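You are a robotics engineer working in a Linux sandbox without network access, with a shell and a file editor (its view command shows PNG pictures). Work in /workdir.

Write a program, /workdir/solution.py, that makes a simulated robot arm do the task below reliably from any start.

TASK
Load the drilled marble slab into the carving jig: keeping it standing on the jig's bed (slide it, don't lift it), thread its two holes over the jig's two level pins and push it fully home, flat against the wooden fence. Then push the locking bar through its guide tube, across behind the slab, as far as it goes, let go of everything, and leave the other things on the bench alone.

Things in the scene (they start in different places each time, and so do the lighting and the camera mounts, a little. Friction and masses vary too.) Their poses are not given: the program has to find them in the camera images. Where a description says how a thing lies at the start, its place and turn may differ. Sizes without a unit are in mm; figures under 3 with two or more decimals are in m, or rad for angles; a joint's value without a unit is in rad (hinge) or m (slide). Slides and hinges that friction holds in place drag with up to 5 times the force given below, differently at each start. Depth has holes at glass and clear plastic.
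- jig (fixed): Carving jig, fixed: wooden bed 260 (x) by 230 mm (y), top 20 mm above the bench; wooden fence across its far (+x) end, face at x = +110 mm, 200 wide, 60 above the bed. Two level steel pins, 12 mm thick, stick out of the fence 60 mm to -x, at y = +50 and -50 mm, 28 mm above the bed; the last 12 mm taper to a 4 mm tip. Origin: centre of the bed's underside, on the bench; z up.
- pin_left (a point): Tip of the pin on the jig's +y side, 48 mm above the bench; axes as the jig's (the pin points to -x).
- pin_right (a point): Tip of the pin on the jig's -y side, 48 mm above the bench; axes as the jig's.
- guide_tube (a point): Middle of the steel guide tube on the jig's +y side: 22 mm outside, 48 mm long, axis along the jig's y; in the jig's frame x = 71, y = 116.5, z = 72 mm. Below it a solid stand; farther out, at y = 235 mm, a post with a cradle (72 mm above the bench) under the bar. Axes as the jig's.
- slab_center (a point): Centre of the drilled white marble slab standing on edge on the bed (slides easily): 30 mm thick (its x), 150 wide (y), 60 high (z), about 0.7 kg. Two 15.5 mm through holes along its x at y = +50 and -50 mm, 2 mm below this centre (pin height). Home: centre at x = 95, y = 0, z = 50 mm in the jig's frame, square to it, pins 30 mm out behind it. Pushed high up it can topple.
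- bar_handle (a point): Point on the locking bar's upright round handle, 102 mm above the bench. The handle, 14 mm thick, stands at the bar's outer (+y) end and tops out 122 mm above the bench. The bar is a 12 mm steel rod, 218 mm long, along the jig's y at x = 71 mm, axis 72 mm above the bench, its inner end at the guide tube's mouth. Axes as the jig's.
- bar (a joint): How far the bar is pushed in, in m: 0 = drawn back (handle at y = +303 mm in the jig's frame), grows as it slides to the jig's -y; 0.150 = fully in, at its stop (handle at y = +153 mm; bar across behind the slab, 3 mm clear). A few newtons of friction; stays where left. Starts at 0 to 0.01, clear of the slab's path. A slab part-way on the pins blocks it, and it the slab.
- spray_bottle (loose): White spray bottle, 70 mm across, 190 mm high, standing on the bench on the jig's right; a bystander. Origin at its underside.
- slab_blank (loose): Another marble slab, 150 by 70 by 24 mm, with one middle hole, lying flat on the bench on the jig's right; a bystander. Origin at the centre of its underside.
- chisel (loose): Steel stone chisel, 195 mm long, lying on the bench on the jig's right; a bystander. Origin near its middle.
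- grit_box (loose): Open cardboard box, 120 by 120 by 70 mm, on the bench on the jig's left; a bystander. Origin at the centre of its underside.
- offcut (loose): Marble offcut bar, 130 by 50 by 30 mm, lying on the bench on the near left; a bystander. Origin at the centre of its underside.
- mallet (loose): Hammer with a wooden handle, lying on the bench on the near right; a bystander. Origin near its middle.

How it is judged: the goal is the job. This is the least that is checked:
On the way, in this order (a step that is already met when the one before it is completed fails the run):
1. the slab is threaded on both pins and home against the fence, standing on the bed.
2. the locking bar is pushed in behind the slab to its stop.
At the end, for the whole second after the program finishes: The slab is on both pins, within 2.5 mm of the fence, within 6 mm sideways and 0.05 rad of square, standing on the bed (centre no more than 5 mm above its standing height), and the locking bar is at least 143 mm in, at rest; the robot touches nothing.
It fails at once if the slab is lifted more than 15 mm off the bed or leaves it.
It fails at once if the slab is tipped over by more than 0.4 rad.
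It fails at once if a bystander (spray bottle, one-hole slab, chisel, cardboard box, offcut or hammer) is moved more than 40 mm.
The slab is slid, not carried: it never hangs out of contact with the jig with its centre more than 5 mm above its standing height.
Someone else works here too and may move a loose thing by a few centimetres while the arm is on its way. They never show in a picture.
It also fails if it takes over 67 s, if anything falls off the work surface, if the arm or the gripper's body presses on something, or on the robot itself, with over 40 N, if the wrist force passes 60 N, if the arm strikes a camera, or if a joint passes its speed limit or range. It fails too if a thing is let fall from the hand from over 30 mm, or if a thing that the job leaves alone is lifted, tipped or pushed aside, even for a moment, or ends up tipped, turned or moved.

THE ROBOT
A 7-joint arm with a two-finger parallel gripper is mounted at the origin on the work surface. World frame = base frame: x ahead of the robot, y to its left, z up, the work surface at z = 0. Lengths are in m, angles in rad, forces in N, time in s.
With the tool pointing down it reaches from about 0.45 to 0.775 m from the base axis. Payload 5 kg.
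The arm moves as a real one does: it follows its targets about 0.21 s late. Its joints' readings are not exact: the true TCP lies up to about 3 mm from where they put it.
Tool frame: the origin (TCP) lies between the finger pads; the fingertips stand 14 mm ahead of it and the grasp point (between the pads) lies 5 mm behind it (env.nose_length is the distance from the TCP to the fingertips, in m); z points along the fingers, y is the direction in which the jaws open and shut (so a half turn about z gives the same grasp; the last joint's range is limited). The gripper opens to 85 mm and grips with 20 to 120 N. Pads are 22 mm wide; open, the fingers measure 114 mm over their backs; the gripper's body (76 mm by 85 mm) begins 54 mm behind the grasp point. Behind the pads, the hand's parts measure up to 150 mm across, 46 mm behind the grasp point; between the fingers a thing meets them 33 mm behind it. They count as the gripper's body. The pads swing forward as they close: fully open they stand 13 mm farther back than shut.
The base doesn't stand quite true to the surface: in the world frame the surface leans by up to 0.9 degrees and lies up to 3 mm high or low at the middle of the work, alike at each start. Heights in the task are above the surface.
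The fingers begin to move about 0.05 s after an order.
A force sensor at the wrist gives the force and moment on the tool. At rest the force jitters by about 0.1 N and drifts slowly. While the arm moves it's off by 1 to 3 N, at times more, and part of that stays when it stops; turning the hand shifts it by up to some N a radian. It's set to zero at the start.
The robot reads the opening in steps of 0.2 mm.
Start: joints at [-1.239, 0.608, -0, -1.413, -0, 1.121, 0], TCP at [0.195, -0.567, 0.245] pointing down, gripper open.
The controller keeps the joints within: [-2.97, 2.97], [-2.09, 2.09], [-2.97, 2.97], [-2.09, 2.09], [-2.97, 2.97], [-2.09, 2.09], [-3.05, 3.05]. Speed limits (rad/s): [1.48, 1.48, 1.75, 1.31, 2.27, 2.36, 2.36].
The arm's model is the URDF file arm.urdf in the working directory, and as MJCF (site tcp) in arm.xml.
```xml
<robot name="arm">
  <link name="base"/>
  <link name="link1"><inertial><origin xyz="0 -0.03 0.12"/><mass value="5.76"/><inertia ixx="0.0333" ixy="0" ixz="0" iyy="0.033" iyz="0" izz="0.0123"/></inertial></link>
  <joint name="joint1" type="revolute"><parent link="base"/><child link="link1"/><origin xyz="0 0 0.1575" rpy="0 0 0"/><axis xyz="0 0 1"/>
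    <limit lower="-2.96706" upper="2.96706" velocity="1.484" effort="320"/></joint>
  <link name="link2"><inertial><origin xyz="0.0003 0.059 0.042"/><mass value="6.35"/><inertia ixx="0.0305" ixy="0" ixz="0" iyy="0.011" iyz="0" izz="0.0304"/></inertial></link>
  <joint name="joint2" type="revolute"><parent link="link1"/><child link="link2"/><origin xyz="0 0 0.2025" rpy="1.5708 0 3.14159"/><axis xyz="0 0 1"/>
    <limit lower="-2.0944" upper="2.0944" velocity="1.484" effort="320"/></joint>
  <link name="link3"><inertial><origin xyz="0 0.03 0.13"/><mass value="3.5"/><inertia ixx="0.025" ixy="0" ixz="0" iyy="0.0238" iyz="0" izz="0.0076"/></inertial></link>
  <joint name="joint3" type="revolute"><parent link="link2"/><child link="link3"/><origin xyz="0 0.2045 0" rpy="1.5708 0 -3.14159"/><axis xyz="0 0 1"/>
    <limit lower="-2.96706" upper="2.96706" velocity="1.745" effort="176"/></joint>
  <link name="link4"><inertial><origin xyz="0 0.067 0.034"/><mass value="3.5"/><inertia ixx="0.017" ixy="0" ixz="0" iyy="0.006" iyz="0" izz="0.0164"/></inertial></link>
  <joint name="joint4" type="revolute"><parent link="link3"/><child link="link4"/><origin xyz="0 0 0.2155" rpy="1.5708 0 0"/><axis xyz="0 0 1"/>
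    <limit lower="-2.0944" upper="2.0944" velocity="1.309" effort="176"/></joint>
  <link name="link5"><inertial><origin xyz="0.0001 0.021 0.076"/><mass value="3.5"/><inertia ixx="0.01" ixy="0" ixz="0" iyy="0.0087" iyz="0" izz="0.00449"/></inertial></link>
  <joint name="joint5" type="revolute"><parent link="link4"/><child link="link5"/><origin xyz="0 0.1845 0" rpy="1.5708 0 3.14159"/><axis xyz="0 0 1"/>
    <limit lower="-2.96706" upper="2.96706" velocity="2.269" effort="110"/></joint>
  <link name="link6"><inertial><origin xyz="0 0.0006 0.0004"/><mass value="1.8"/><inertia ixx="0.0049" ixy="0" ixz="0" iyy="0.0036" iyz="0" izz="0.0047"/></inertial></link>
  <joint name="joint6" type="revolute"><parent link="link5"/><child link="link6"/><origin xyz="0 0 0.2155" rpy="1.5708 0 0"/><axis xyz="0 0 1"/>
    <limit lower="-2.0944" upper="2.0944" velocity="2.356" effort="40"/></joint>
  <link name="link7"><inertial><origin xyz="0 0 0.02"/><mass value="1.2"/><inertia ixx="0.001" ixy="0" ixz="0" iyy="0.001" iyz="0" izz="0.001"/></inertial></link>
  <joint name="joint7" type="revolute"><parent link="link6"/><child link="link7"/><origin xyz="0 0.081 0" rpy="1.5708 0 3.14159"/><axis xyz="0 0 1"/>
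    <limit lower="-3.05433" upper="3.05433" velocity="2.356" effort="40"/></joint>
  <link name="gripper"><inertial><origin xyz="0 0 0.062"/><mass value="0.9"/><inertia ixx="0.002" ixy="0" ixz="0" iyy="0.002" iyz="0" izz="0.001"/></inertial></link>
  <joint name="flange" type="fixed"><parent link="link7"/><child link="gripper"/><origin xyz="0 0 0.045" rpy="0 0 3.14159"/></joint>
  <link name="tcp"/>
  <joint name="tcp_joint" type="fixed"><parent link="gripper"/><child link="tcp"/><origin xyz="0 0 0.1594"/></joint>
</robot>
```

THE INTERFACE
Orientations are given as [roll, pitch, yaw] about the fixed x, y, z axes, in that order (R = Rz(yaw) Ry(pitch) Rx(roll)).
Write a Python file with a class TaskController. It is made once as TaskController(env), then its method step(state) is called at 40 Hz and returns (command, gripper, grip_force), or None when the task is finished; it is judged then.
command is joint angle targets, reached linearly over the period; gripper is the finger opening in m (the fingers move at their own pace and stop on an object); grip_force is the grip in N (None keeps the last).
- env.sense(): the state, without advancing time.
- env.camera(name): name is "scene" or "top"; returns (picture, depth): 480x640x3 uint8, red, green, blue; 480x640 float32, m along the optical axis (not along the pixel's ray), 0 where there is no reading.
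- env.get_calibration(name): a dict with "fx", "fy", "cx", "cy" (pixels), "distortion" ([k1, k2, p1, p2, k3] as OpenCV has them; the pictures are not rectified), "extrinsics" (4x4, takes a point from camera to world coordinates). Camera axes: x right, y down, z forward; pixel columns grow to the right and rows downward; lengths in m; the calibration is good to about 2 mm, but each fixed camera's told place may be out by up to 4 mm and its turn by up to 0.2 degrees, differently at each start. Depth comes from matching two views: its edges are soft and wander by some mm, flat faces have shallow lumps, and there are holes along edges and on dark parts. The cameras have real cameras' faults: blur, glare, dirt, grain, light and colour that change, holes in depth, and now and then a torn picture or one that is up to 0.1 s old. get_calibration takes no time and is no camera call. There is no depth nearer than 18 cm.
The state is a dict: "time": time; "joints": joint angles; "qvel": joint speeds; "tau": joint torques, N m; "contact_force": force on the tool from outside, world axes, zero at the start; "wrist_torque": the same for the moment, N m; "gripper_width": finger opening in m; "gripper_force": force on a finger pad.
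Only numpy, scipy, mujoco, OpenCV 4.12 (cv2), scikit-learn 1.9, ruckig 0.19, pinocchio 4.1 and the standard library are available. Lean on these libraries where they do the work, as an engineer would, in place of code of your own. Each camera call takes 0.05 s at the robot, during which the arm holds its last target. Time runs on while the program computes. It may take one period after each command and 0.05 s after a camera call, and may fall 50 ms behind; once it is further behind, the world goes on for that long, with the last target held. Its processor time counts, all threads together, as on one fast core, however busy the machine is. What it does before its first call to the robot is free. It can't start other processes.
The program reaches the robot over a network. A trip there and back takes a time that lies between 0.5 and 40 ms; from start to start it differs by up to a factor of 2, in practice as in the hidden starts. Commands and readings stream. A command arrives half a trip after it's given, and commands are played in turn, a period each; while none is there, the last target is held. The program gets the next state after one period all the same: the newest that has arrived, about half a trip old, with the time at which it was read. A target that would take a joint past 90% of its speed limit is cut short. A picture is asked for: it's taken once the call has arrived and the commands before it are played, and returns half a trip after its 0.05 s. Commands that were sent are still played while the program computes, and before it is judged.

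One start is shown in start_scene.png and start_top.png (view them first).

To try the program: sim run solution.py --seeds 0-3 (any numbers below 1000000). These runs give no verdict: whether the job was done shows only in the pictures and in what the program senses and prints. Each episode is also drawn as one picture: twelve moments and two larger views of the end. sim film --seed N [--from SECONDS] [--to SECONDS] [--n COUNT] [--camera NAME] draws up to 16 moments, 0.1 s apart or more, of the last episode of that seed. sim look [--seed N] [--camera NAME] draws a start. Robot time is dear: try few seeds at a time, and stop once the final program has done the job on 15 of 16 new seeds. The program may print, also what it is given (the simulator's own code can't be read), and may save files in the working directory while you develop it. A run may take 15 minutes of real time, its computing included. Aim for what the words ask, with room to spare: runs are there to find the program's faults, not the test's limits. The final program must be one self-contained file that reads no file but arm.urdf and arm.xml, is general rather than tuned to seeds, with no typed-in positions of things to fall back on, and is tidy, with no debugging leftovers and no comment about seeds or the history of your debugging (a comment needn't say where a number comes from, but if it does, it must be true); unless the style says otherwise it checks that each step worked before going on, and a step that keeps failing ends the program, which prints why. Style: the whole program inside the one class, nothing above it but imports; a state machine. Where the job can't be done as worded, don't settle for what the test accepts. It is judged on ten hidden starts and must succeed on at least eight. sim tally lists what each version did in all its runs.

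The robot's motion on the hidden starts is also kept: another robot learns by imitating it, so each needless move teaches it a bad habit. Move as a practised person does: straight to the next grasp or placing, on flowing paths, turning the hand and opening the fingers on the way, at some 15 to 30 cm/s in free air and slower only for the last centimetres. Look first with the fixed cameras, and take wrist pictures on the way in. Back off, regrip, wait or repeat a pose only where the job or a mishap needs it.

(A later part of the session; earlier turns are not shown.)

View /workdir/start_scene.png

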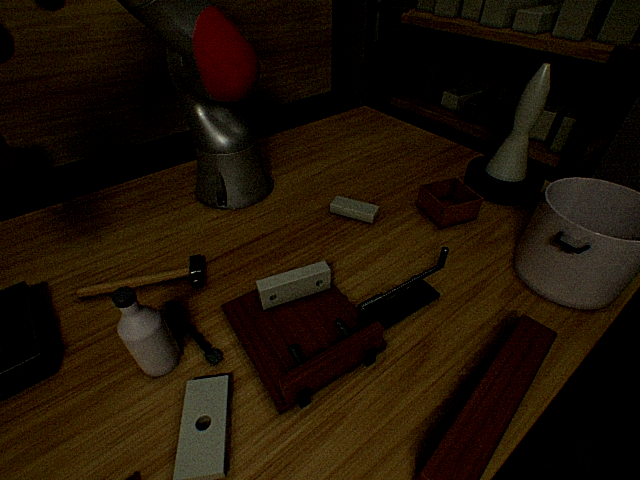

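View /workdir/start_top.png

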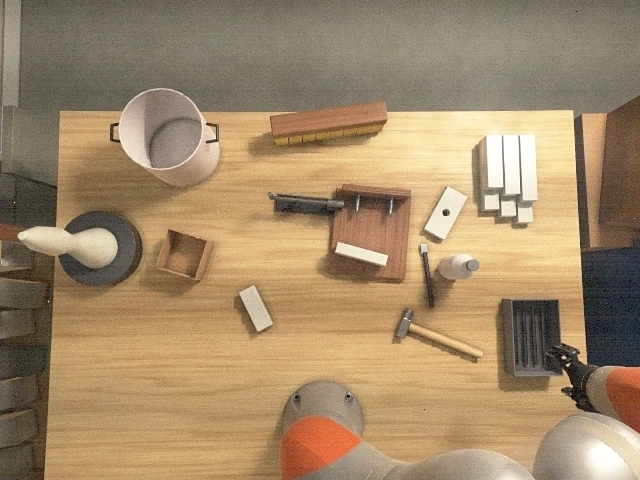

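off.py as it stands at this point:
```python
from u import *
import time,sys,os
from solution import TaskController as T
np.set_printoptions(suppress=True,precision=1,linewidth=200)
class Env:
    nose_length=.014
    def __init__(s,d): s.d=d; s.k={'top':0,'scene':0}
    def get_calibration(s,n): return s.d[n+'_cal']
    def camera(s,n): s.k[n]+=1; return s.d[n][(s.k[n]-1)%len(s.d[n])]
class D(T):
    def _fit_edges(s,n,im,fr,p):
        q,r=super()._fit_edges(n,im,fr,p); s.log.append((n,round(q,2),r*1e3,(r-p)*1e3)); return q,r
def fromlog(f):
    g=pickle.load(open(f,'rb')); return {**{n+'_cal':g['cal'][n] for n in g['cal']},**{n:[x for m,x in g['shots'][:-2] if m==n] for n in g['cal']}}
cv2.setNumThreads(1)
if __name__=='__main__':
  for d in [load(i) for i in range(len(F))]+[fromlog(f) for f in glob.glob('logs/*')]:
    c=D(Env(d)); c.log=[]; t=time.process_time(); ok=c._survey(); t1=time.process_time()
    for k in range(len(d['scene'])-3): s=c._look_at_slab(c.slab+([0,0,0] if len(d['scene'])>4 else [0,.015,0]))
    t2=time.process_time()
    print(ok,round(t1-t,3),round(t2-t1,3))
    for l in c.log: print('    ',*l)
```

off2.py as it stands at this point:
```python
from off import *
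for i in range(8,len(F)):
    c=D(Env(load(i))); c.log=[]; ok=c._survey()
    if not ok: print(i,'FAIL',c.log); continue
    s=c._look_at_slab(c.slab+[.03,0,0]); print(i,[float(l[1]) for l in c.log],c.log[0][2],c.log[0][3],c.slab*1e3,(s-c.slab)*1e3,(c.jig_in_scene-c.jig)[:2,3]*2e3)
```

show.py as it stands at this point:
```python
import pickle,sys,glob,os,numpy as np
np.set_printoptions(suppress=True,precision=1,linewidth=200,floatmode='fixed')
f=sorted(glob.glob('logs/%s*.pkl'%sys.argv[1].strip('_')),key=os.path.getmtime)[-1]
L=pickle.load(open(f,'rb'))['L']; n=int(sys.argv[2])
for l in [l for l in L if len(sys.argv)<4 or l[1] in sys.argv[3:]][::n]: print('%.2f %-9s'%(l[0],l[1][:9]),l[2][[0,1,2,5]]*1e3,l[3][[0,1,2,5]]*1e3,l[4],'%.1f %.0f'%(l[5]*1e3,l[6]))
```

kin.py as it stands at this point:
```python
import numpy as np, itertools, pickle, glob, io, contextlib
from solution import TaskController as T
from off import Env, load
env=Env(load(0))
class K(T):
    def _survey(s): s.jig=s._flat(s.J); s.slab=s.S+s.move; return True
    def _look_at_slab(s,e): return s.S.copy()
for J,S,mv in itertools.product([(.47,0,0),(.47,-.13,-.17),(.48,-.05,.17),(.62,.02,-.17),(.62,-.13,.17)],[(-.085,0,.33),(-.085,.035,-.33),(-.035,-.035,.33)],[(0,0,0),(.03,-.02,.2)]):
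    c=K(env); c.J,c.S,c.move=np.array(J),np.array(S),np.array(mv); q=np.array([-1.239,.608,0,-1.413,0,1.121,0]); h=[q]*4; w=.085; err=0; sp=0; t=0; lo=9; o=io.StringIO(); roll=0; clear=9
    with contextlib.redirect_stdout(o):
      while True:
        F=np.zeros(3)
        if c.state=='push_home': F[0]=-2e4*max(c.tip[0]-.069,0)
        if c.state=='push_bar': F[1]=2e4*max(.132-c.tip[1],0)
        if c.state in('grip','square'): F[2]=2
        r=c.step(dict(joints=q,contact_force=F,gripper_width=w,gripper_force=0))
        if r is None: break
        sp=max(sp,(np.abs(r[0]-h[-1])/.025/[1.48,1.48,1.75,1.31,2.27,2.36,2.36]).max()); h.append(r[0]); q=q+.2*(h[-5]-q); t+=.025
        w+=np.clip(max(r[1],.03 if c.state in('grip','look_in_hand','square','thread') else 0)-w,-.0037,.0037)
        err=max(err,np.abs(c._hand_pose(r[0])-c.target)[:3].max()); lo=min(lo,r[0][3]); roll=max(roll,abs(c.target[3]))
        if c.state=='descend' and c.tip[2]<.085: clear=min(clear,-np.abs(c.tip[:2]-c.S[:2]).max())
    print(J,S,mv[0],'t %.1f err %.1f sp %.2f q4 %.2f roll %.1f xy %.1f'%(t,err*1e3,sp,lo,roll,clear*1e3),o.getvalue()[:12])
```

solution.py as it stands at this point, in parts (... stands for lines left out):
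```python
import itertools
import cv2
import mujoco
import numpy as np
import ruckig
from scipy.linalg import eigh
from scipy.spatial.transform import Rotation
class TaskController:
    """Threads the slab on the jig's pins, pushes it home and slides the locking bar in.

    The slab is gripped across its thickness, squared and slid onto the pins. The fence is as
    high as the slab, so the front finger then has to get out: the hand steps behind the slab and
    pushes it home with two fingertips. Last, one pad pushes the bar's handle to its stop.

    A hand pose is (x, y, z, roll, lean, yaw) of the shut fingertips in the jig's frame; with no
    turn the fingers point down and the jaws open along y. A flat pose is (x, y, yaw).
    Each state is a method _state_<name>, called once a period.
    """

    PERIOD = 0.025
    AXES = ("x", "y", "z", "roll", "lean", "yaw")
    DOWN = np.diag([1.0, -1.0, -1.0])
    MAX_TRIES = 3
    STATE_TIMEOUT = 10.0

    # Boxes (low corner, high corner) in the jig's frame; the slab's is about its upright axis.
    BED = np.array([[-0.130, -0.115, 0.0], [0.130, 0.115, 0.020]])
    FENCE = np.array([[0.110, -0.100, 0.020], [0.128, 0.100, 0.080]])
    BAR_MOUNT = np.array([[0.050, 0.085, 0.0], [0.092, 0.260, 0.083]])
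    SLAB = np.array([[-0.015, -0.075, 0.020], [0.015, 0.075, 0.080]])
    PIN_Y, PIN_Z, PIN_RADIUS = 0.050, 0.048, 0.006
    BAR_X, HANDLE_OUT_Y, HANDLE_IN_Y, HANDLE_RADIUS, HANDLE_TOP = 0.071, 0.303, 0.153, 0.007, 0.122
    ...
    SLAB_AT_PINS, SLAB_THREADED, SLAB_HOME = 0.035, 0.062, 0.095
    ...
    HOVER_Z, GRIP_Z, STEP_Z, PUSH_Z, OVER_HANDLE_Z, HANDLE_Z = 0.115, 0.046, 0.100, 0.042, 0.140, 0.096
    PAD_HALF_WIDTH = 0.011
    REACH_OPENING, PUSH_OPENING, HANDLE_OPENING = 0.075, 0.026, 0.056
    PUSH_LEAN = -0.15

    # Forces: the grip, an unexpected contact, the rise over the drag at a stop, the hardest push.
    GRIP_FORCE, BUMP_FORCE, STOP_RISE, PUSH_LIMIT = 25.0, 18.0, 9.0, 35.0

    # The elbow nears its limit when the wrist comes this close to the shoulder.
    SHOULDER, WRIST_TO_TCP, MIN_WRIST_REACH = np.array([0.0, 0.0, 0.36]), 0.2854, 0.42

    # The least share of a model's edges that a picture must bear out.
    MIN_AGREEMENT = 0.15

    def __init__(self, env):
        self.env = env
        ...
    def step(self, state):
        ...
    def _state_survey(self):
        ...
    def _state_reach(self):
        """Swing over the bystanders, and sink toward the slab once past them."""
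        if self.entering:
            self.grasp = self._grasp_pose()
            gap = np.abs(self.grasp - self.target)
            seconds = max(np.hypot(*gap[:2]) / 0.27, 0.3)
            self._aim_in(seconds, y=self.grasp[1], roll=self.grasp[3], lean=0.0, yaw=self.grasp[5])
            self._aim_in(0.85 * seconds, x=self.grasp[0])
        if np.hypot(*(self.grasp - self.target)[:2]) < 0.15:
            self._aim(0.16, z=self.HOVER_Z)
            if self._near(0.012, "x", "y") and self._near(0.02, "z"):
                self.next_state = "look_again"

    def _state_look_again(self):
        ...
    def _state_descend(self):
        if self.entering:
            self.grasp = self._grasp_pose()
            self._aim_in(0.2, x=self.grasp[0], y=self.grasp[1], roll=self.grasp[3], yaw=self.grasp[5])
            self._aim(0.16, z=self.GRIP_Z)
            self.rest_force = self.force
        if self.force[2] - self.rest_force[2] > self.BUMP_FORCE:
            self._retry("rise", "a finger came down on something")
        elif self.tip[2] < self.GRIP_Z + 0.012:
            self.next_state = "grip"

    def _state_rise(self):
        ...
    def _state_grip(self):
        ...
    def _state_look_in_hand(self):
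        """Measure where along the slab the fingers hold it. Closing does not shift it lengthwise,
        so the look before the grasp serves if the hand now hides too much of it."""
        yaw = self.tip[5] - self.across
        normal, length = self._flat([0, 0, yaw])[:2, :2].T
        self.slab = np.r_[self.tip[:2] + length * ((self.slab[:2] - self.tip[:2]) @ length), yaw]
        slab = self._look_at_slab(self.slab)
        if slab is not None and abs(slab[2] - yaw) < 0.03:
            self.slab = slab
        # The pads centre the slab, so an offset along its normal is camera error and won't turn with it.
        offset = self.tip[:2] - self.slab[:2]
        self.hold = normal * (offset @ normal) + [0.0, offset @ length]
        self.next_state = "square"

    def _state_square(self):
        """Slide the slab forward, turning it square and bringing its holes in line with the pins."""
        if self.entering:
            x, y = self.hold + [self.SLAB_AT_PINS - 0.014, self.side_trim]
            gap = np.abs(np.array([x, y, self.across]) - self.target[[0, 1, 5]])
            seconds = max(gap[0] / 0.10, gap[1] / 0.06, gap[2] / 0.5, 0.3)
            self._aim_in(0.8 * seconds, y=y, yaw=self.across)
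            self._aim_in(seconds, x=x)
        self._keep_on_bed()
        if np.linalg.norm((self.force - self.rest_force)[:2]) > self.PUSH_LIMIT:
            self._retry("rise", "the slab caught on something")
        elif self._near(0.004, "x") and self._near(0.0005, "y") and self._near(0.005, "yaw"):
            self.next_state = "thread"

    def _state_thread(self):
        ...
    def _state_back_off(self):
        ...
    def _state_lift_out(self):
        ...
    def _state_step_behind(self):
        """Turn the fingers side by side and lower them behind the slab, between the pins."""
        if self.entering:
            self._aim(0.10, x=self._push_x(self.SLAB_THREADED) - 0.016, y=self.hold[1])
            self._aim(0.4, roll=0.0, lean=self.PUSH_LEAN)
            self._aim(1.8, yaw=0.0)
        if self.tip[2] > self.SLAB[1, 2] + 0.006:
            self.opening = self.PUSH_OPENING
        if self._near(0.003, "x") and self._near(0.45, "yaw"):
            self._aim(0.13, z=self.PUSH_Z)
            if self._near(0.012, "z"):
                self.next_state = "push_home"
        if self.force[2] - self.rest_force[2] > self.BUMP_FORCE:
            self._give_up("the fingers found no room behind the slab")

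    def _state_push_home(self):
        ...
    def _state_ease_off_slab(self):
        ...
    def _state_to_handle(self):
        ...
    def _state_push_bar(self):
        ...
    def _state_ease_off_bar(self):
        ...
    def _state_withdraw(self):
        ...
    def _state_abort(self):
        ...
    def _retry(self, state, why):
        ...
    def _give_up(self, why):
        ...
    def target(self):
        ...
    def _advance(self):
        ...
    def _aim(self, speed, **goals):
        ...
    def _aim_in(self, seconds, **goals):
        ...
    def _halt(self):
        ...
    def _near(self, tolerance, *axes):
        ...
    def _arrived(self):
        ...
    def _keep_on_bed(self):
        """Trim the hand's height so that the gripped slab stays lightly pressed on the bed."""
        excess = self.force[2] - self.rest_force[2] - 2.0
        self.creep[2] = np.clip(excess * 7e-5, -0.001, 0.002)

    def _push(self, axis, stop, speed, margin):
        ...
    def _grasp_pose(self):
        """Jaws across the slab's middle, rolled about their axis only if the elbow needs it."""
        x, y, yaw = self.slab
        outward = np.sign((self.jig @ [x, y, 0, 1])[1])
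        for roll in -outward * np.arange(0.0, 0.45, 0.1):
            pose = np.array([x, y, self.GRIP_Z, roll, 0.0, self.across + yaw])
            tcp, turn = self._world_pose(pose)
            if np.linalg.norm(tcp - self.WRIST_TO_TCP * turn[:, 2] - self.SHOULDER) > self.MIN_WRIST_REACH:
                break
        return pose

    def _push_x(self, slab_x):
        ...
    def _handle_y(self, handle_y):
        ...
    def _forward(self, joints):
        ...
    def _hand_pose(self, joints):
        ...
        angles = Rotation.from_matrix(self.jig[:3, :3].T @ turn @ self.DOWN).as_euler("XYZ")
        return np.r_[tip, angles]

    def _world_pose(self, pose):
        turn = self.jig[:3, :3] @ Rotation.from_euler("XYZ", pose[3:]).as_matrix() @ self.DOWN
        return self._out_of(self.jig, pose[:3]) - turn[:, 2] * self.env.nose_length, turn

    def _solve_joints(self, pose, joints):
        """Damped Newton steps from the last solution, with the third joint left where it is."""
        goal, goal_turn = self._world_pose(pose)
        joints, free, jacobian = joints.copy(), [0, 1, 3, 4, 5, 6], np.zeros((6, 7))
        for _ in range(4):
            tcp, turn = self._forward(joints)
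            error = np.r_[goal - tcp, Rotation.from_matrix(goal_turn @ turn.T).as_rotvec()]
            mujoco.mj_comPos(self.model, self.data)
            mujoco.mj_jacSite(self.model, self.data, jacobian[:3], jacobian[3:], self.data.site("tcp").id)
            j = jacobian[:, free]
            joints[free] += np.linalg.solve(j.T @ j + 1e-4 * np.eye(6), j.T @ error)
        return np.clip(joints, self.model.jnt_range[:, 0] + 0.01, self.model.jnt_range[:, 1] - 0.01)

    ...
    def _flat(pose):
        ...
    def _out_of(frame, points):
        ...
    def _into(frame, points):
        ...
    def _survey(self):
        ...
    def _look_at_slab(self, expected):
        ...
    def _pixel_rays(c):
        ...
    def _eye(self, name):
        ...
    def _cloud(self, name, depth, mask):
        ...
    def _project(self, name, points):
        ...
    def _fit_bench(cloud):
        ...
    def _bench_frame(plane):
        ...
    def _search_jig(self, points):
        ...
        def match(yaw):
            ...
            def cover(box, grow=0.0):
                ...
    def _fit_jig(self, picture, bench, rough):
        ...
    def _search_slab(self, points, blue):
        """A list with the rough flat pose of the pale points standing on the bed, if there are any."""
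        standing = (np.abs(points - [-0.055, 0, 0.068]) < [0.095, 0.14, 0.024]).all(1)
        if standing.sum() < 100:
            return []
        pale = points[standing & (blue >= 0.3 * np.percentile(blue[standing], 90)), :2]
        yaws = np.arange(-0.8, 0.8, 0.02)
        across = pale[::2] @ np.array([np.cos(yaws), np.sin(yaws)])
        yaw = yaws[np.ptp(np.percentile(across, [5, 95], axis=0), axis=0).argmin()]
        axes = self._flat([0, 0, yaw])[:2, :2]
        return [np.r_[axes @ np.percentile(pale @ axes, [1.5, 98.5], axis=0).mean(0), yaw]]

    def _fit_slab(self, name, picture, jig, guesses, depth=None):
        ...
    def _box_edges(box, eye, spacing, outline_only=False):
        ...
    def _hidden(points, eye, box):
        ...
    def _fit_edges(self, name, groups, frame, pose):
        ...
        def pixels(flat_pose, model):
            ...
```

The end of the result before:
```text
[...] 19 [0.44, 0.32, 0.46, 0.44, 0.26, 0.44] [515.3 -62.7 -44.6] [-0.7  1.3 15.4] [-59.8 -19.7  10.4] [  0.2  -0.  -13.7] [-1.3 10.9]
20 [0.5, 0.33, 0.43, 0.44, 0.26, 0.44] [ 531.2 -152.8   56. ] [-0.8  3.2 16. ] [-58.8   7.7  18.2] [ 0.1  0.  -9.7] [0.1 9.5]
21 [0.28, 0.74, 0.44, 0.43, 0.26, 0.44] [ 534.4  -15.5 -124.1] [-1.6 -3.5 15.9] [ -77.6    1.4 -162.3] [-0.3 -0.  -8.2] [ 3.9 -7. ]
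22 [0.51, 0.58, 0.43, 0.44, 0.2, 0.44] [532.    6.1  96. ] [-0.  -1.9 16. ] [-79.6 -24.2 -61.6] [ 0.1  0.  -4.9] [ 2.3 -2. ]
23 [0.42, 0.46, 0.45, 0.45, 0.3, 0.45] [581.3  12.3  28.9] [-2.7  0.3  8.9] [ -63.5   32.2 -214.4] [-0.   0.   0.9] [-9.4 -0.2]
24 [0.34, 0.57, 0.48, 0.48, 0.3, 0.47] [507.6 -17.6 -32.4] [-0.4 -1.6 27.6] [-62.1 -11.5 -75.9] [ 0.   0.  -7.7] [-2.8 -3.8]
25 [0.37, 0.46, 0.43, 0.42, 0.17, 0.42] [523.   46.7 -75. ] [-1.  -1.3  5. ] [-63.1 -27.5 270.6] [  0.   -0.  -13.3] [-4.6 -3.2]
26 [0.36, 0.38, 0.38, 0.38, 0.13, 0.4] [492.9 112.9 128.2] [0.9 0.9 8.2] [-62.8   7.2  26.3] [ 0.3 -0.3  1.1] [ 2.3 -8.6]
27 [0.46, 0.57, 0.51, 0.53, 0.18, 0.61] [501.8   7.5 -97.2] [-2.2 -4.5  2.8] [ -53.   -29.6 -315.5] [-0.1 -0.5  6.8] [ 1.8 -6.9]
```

```bash
cd /workdir; cat > e5.py <<'E'
exec(open('ed.py').read())
rep("np.sign((self.jig @ [x, y, 0, 1])[1])","np.copysign(1.0, (self.jig @ [x, y, 0, 1])[1])")
rep("np.arange(0.0, 0.45, 0.1)","np.arange(0.0, 0.41, 0.05)")
rep("""            tcp, turn = self._world_pose(pose)
            if np.linalg.norm(tcp - self.WRIST_TO_TCP * turn[:, 2] - self.SHOULDER) > self.MIN_WRIST_REACH:
""","""            if np.linalg.norm(self._wrist_from_shoulder(*self._world_pose(pose))) > self.MIN_WRIST_REACH + 0.002:
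""")
rep("0.2854, 0.42","0.2854, 0.417")
rep('''    def _solve_joints(self, pose, joints):
        """Damped Newton steps from the last solution, with the third joint left where it is."""
        goal, goal_turn = self._world_pose(pose)
''','''    def _wrist_from_shoulder(self, tcp, turn):
        return tcp - self.WRIST_TO_TCP * turn[:, 2] - self.SHOULDER

    def _solve_joints(self, pose, joints):
        """Damped Newton steps from the last solution, with the third joint left where it is.
        A path too close to the base is bowed outward."""
        goal, goal_turn = self._world_pose(pose)
        wrist = self._wrist_from_shoulder(goal, goal_turn)
        goal += wrist * max(self.MIN_WRIST_REACH / np.linalg.norm(wrist) - 1, 0)
''')
rep("self._aim(0.4, roll=0.0, lean=self.PUSH_LEAN)","self._aim_in(0.6, roll=0.0, lean=self.PUSH_LEAN)")
rep("""        return [np.r_[axes @ np.percentile(pale @ axes, [1.5, 98.5], axis=0).mean(0), yaw]]""",
"""        thickness, length = (pale @ axes).T
        centre = [np.percentile(thickness, 92) - self.SLAB[1, 0], np.percentile(length, [1.5, 98.5]).mean()]
        return [np.r_[axes @ centre, yaw]]""")
open('solution.py','w').write(s)
E
python3 e5.py; python3 kin.py | head -12
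cat > off2.py <<'E'
from off import *
A=[]
for i in range(len(F)):
    c=D(Env(load(i))); c.log=[]; ok=c._survey()
    if not ok: print(i,'FAIL',c.log); continue
    s=c._look_at_slab(c.slab+[.03,0,0]); A.append(np.r_[c.log[1][3],c.log[2][3],c.log[-1][3],(s-c.slab)*1e3,[100*c.log[k][1] for k in (1,2,-1)]])
A=np.array(A); print(A.min(0)); print(A.max(0))
E
python3 off2.py
cat solution.py devtail.py > dev.py; cat dev.py - > dev2.py <<'E'
B2=TaskController
class TaskController(B2):
    def _survey(s):
        r=super()._survey(); s.slab=s.slab+[.025,-.025,.15]; return r
    def _grasp_pose(s):
        p=super()._grasp_pose(); p[3]=.3; return p
E
sim run dev2.py --seeds 4
```

```text
(0.47, 0, 0) (-0.085, 0, 0.33) 0 t 13.6 err 14.1 sp 1.35 q4 -2.08 roll 0.4 xy -14.2 Trying again
(0.47, 0, 0) (-0.085, 0, 0.33) 0.03 t 14.0 err 23.9 sp 1.43 q4 -2.08 roll 0.4 xy -14.5 Trying again
(0.47, 0, 0) (-0.085, 0.035, -0.33) 0 t 16.6 err 18.9 sp 1.37 q4 -2.08 roll 0.4 xy -3.1 Done: the sl
(0.47, 0, 0) (-0.085, 0.035, -0.33) 0.03 t 16.9 err 4.0 sp 1.37 q4 -2.08 roll 0.4 xy -3.6 Done: the sl
(0.47, 0, 0) (-0.035, -0.035, 0.33) 0 t 16.0 err 0.0 sp 0.76 q4 -2.02 roll 0.0 xy -0.3 Done: the sl
(0.47, 0, 0) (-0.035, -0.035, 0.33) 0.03 t 16.4 err 0.0 sp 0.76 q4 -2.02 roll 0.0 xy -1.3 Done: the sl
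(0.47, -0.13, -0.17) (-0.085, 0, 0.33) 0 t 16.1 err 0.0 sp 0.76 q4 -2.07 roll 0.2 xy -0.4 Done: the sl
(0.47, -0.13, -0.17) (-0.085, 0, 0.33) 0.03 t 16.5 err 0.0 sp 0.76 q4 -2.07 roll 0.2 xy -1.3 Done: the sl
(0.47, -0.13, -0.17) (-0.085, 0.035, -0.33) 0 t 16.3 err 0.0 sp 0.76 q4 -2.06 roll 0.4 xy -0.4 Done: the sl
(0.47, -0.13, -0.17) (-0.085, 0.035, -0.33) 0.03 t 16.6 err 1.8 sp 0.76 q4 -2.08 roll 0.4 xy -1.0 Done: the sl
(0.47, -0.13, -0.17) (-0.035, -0.035, 0.33) 0 t 15.6 err 0.0 sp 0.80 q4 -1.96 roll 0.0 xy -0.3 Done: the sl
(0.47, -0.13, -0.17) (-0.035, -0.035, 0.33) 0.03 t 16.0 err 0.0 sp 0.80 q4 -1.96 roll 0.0 xy -1.3 Done: the sl
[ -2.3  -2.8 -22.1  -4.   -6.5 -42.4  -5.1  -3.8 -59.7  -0.2  -0.5 -15.7  30.   30.   32. ]
[ 3.   4.  61.1  3.   0.1 25.1  2.2  0.5 68.1  0.3  0.1  9.  75.  53.  62. ]
seed 4: ran (19.29 s, 0.35 s of it while the program computed)
  peaks (forces smoothed over 0.04 s; joint_speed as a share of its limit): {'wrist_N': 23.04, 'joint_speed': 0.68}
  printed:
    3.24 reach> [  -32.5   -50.9   164.9   299.5    -0.4 -1630.6] F [ 0.5  2.  -0.9] w 75.1
          look [ -58.4   -7.7 -220.7] was [-33.2 -32.6 -64.2]
    3.27 look_again> [  -32.5   -47.7   161.    299.8    -0.3 -1631.4] F [1.3 1.7 0.1] w 75.1
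    3.66 reach> [  -35.7   -31.    120.2   300.2     0.  -1650.4] F [ 0.8  0.4 -1.6] w 75.1
          look [ -58.7   -7.5 -225.2] was [ -58.4   -7.7 -220.7]
    3.68 look_again> [  -36.7   -30.    119.1   300.2     0.  -1656.7] F [ 0.7 -0.4 -0.7] w 75.1
    4.57 descend> [  -58.3    -7.5    56.2   300.6     0.1 -1795.4] F [-0.2  1.5 -1.2] w 75.1
    5.04 grip> [  -57.9    -7.8    46.5   299.5    -1.7 -1795.9] F [ 3.  -2.2 16.6] w 30.7
          look [ -61.4   -6.7 -236.6] was [ -57.9   -7.7 -225.1]
    5.07 look_in_hand> [  -57.9    -7.8    46.4   299.5    -1.7 -1795.9] F [ 3.9 -1.9 14.7] w 30.7
    6.11 square> [    1.3    -1.5    46.3   300.1     0.3 -1591.6] F [-1.1  0.5 -5.1] w 29.7
    8.08 thread> [   62.5    -1.1    46.3   300.3     0.8 -1570.8] F [-3.4  0.3  1.7] w 33.8
    8.66 lift_out> [   65.7    -1.1    60.6   300.2     0.3 -1570.9] F [ 0.9 -0.1 -0.6] w 40.7
    10.11 step_behind> [  23.7   -1.2   78.3    0.2 -150.1  -61.2] F [-0.1 -0.3 -0.3] w 26.1
    11.63 push_home> [  74.4   -1.1   41.8   -0.  -147.7   -0. ] F [-14.4   0.5   8.6] w 26.1
    14.11 to_handle> [  74.7  294.9  126.5    0.2 -147.9    0.2] F [1.5 1.3 0.3] w 56.0
    16.71 push_bar> [  74.4  129.5   96.     1.1 -147.7    1. ] F [-1.3 16.  -1.1] w 56.0
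    Done: the slab is home and the bar is at its stop.
    17.86 withdraw> [  74.5  141.5  160.     1.1 -148.     1. ] F [0.5 0.1 0.6] w 56.0
    [0.37, 0.66, 0.49, 0.49, 0.24, 0.49, 0.42, 0.44, 0.43, 0.46] jig [498.4 -50.3   0.1] -0.114 hold [ 3.5 -1.1]
seed 4 drawn, picture: /workdir/pics/film_34_4.png
1 run
```

```bash
cd /workdir; cat > e6.py <<'E'
exec(open('ed.py').read())
rep('''    A hand pose is (x, y, z, roll, lean, yaw) of the shut fingertips in the jig's frame; with no
    turn the fingers point down and the jaws open along y. A flat pose is (x, y, yaw).''',
'''    A hand pose is (x, y, z, yaw, roll, lean) of the shut fingertips in the jig's frame. With no
    turn the fingers point down and the jaws open along y; lean is about the line of the jaws.
    A flat pose is (x, y, yaw).''')
rep('"roll", "lean", "yaw")','"yaw", "roll", "lean")')
s=s.replace('"XYZ"','"ZXY"')
rep("start[5]","start[3]")
rep("roll=self.grasp[3], lean=0.0, yaw=self.grasp[5]","yaw=self.grasp[3], roll=0.0, lean=self.grasp[5]")
rep("roll=self.grasp[3], yaw=self.grasp[5]","yaw=self.grasp[3], lean=self.grasp[5]")
rep("self.tip[5] - self.across","self.tip[3] - self.across")
rep("self.target[[0, 1, 5]]","self.target[[0, 1, 3]]")
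rep("self._aim_in(0.6, roll=0.0, lean","self._aim_in(0.6, lean")
rep("rolled about their axis only if the elbow needs it","leaning sideways only if the elbow needs it")
rep("(self.jig @ [x, y, 0, 1])[1])","self.across * (self.jig @ [x, y, 0, 1])[1])")
rep("for roll in -outward *","for lean in outward *")
rep("roll, 0.0, self.across + yaw]","self.across + yaw, 0.0, lean]")
rep("self.rest_force[2] - 2.0","self.rest_force[2] - 3.0")
open('solution.py','w').write(s)
E
python3 e6.py; sed -i 's/abs(c.target\[3\])/abs(c.grasp[5]) if hasattr(c,"grasp") else 0/; s/(.47,0,0),/(.49,0,0),/' kin.py; python3 kin.py; sed -i 's/\[0,1,2,5\]/[0,1,2,3]/g' show.py
cat solution.py devtail.py > dev.py; cat dev.py - > dev2.py <<'E'
B2=TaskController
class TaskController(B2):
    def _grasp_pose(s):
        p=super()._grasp_pose(); p[5]=.3; return p
E
sim run dev2.py --seeds 4; python3 show.py _ 3 grip square
```

```text
(0.49, 0, 0) (-0.085, 0, 0.33) 0 t 13.5 err 32.2 sp 1.34 q4 -2.08 roll 0.4 xy -32.3 Trying again
(0.49, 0, 0) (-0.085, 0, 0.33) 0.03 t 13.8 err 33.7 sp 1.34 q4 -2.08 roll 0.4 xy -33.6 Trying again
(0.49, 0, 0) (-0.085, 0.035, -0.33) 0 t 16.7 err 0.0 sp 0.98 q4 -2.07 roll 0.1 xy -0.3 Done: the sl
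(0.49, 0, 0) (-0.085, 0.035, -0.33) 0.03 t 17.0 err 0.0 sp 0.98 q4 -2.07 roll 0.1 xy -1.3 Done: the sl
(0.49, 0, 0) (-0.035, -0.035, 0.33) 0 t 16.1 err 0.0 sp 0.98 q4 -1.96 roll 0.0 xy -0.3 Done: the sl
(0.49, 0, 0) (-0.035, -0.035, 0.33) 0.03 t 16.4 err 0.0 sp 0.98 q4 -1.96 roll 0.0 xy -1.3 Done: the sl
(0.47, -0.13, -0.17) (-0.085, 0, 0.33) 0 t 16.1 err 0.0 sp 1.01 q4 -2.05 roll 0.2 xy -0.3 Done: the sl
(0.47, -0.13, -0.17) (-0.085, 0, 0.33) 0.03 t 16.5 err 0.0 sp 1.01 q4 -2.06 roll 0.2 xy -1.3 Done: the sl
(0.47, -0.13, -0.17) (-0.085, 0.035, -0.33) 0 t 13.2 err 32.1 sp 1.33 q4 -2.08 roll 0.4 xy -32.3 Trying again
(0.47, -0.13, -0.17) (-0.085, 0.035, -0.33) 0.03 t 13.5 err 31.1 sp 1.33 q4 -2.08 roll 0.4 xy -31.0 Trying again
(0.47, -0.13, -0.17) (-0.035, -0.035, 0.33) 0 t 15.6 err 0.0 sp 1.01 q4 -1.96 roll 0.0 xy -0.3 Done: the sl
(0.47, -0.13, -0.17) (-0.035, -0.035, 0.33) 0.03 t 16.0 err 0.0 sp 1.01 q4 -1.96 roll 0.0 xy -1.3 Done: the sl
(0.48, -0.05, 0.17) (-0.085, 0, 0.33) 0 t 16.2 err 0.0 sp 1.05 q4 -2.07 roll 0.1 xy -0.3 Done: the sl
(0.48, -0.05, 0.17) (-0.085, 0, 0.33) 0.03 t 16.6 err 0.0 sp 1.05 q4 -2.07 roll 0.1 xy -1.3 Done: the sl
(0.48, -0.05, 0.17) (-0.085, 0.035, -0.33) 0 t 13.4 err 15.4 sp 1.02 q4 -2.08 roll 0.4 xy -15.6 Trying again
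(0.48, -0.05, 0.17) (-0.085, 0.035, -0.33) 0.03 t 13.8 err 17.0 sp 1.02 q4 -2.08 roll 0.4 xy -14.6 Trying again
(0.48, -0.05, 0.17) (-0.035, -0.035, 0.33) 0 t 15.8 err 0.0 sp 1.05 q4 -1.96 roll 0.0 xy -0.3 Done: the sl
(0.48, -0.05, 0.17) (-0.035, -0.035, 0.33) 0.03 t 16.2 err 0.0 sp 1.05 q4 -1.96 roll 0.0 xy -1.3 Done: the sl
(0.62, 0.02, -0.17) (-0.085, 0, 0.33) 0 t 16.8 err 0.0 sp 0.88 q4 -1.80 roll 0.0 xy -0.2 Done: the sl
(0.62, 0.02, -0.17) (-0.085, 0, 0.33) 0.03 t 17.2 err 0.0 sp 0.88 q4 -1.74 roll 0.0 xy -1.3 Done: the sl
(0.62, 0.02, -0.17) (-0.085, 0.035, -0.33) 0 t 17.0 err 0.0 sp 0.88 q4 -1.82 roll 0.0 xy -0.2 Done: the sl
(0.62, 0.02, -0.17) (-0.085, 0.035, -0.33) 0.03 t 17.3 err 0.0 sp 0.88 q4 -1.76 roll 0.0 xy -1.3 Done: the sl
(0.62, 0.02, -0.17) (-0.035, -0.035, 0.33) 0 t 16.4 err 0.0 sp 0.88 q4 -1.70 roll 0.0 xy -0.2 Done: the sl
(0.62, 0.02, -0.17) (-0.035, -0.035, 0.33) 0.03 t 16.7 err 0.0 sp 0.88 q4 -1.65 roll 0.0 xy -1.3 Done: the sl
(0.62, -0.13, 0.17) (-0.085, 0, 0.33) 0 t 16.2 err 0.0 sp 0.94 q4 -1.66 roll 0.0 xy -0.2 Done: the sl
(0.62, -0.13, 0.17) (-0.085, 0, 0.33) 0.03 t 16.6 err 0.0 sp 0.94 q4 -1.65 roll 0.0 xy -1.3 Done: the sl
(0.62, -0.13, 0.17) (-0.085, 0.035, -0.33) 0 t 16.3 err 0.0 sp 0.94 q4 -1.70 roll 0.0 xy -0.2 Done: the sl
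(0.62, -0.13, 0.17) (-0.085, 0.035, -0.33) 0.03 t 16.7 err 0.0 sp 0.94 q4 -1.70 roll 0.0 xy -1.3 Done: the sl
(0.62, -0.13, 0.17) (-0.035, -0.035, 0.33) 0 t 15.8 err 0.0 sp 0.94 q4 -1.59 roll 0.0 xy -0.2 Done: the sl
(0.62, -0.13, 0.17) (-0.035, -0.035, 0.33) 0.03 t 16.2 err 0.0 sp 0.94 q4 -1.56 roll 0.0 xy -1.2 Done: the sl
seed 4: ran (18.66 s, 0.14 s of it while the program computed)
  peaks (forces smoothed over 0.04 s; joint_speed as a share of its limit): {'wrist_N': 20.85, 'joint_speed': 0.83}
  printed:
    3.11 reach> [  -57.3   -23.9   165.  -1780.3     0.6   300.2] F [-0.5  1.9  0. ] w 75.1
          look [ -58.4   -7.5 -218. ] was [ -58.2   -7.3 -214.5]
    3.13 look_again> [  -57.3   -20.9   161.1 -1781.      0.6   300.5] F [-0.1  2.9  1.1] w 75.1
    4.03 descend> [  -58.2    -7.4    56.3 -1788.7    -0.1   300.7] F [ 0.1  0.2 -1.6] w 75.1
    4.50 grip> [  -58.1    -7.7    46.4 -1789.      0.7   300. ] F [-1.4 -2.9 16.5] w 29.7
          look [ -62.1   -6.2 -241.7] was [ -58.1   -7.6 -218.2]
    4.53 look_in_hand> [  -58.1    -7.7    46.4 -1789.      0.7   300. ] F [-1.4 -2.9 16.9] w 29.7
    5.56 square> [    1.6    -1.6    46.8 -1590.5    -0.7   300.9] F [-5.9  0.5  9. ] w 29.7
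    7.53 thread> [   63.2    -1.4    46.7 -1570.6    -0.8   300.3] F [-3.7  0.5  2.2] w 32.8
    8.11 lift_out> [   66.4    -1.5    61.  -1570.8    -0.3   300.2] F [-0.2  0.  -1.3] w 39.8
    9.56 step_behind> [  24.3   -1.4   78.2  -61.5    1.1 -148.6] F [ 1.1 -0.7  1.2] w 26.1
    11.01 push_home> [  74.3   -1.5   41.8    0.    -0.  -148.1] F [-12.6   0.7   8.2] w 26.1
    13.48 to_handle> [  75.3  294.9  126.5    0.2    0.2 -148.4] F [0.4 0.4 0.8] w 56.0
    16.06 push_bar> [  75.1  129.7   96.     0.9    0.9 -148.2] F [-1.7 15.  -0.7] w 56.0
    Done: the slab is home and the bar is at its stop.
    17.23 withdraw> [  75.2  141.7  160.     0.9    0.9 -148.5] F [ 0.9 -0.3  0.5] w 56.0
    [0.36, 0.66, 0.49, 0.49, 0.49, 0.49, 0.42, 0.42] jig [498.4 -50.5   0.1] -0.114 hold [ 4.2 -1.5]
seed 4 drawn, picture: /workdir/pics/film_35_4.png
1 run
4.05 grip      [  -58.4    -7.5    46.0 -1788.8] [  -58.3    -7.4    54.4 -1788.7] [-0.0  0.5 -1.8] 75.1 0
4.12 grip      [  -58.4    -7.5    46.0 -1788.8] [  -58.3    -7.4    50.4 -1788.8] [ 0.7  0.2 -1.0] 73.5 0
4.20 grip      [  -58.4    -7.5    46.0 -1788.8] [  -58.4    -7.5    48.2 -1788.8] [ 0.3  0.0 -0.4] 63.3 0
4.28 grip      [  -58.4    -7.5    46.0 -1788.8] [  -58.4    -7.5    47.0 -1788.8] [ 0.4  0.2 -0.3] 52.3 0
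4.35 grip      [  -58.4    -7.5    46.0 -1788.8] [  -58.4    -7.5    46.5 -1788.8] [ 0.3  0.1 -0.1] 40.7 0
4.42 grip      [  -58.4    -7.5    46.0 -1788.8] [  -58.0    -7.7    46.3 -1789.0] [-9.3 -5.2 28.0] 29.7 27
4.50 grip      [  -58.4    -7.5    46.1 -1788.8] [  -58.1    -7.7    46.4 -1789.0] [-1.4 -2.9 16.5] 29.7 28
4.66 square    [  -58.1    -7.2    46.2 -1786.7] [  -58.1    -7.7    46.4 -1789.0] [-1.3 -2.5 15.8] 29.7 28
4.73 square    [  -55.6    -6.6    46.3 -1772.9] [  -58.1    -7.6    46.4 -1788.8] [-1.8 -2.8 15.1] 29.7 28
4.81 square    [  -49.9    -5.9    46.4 -1749.4] [  -58.0    -7.6    46.4 -1787.2] [-6.3 -6.2 18.5] 29.7 28
4.88 square    [  -42.5    -5.2    46.4 -1725.0] [  -56.9    -7.1    46.4 -1779.8] [-8.9 -3.9 18.1] 29.7 28
4.96 square    [  -35.0    -4.5    46.5 -1700.5] [  -53.7    -6.4    46.4 -1765.3] [-9.9 -2.3 15.5] 29.7 28
5.03 square    [  -27.5    -3.9    46.6 -1676.1] [  -48.6    -5.7    46.5 -1746.2] [-8.2 -0.7 11.9] 29.7 27
5.11 square    [  -20.0    -3.2    46.6 -1651.6] [  -42.3    -5.0    46.5 -1724.4] [-7.0 -0.5  8.8] 29.7 27
5.18 square    [  -12.5    -2.5    46.7 -1627.1] [  -35.4    -4.4    46.6 -1701.3] [-5.8 -0.5  8.1] 29.7 27
5.26 square    [   -5.0    -1.8    46.7 -1602.7] [  -28.2    -3.7    46.6 -1677.5] [-4.9 -1.1  7.7] 29.7 27
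5.33 square    [    2.5    -1.5    46.7 -1580.9] [  -20.8    -3.0    46.6 -1653.4] [-5.2 -0.8  6.1] 29.7 27
5.41 square    [   10.0    -1.5    46.7 -1571.5] [  -13.4    -2.4    46.6 -1629.2] [-4.3 -0.0  3.2] 29.7 26
5.48 square    [   17.2    -1.5    46.7 -1570.8] [   -5.9    -1.9    46.7 -1606.9] [-3.8 -0.6  3.7] 29.7 26
5.56 square    [   22.7    -1.5    46.8 -1570.8] [    1.6    -1.6    46.8 -1590.5] [-5.9  0.5  9.0] 29.7 27
```

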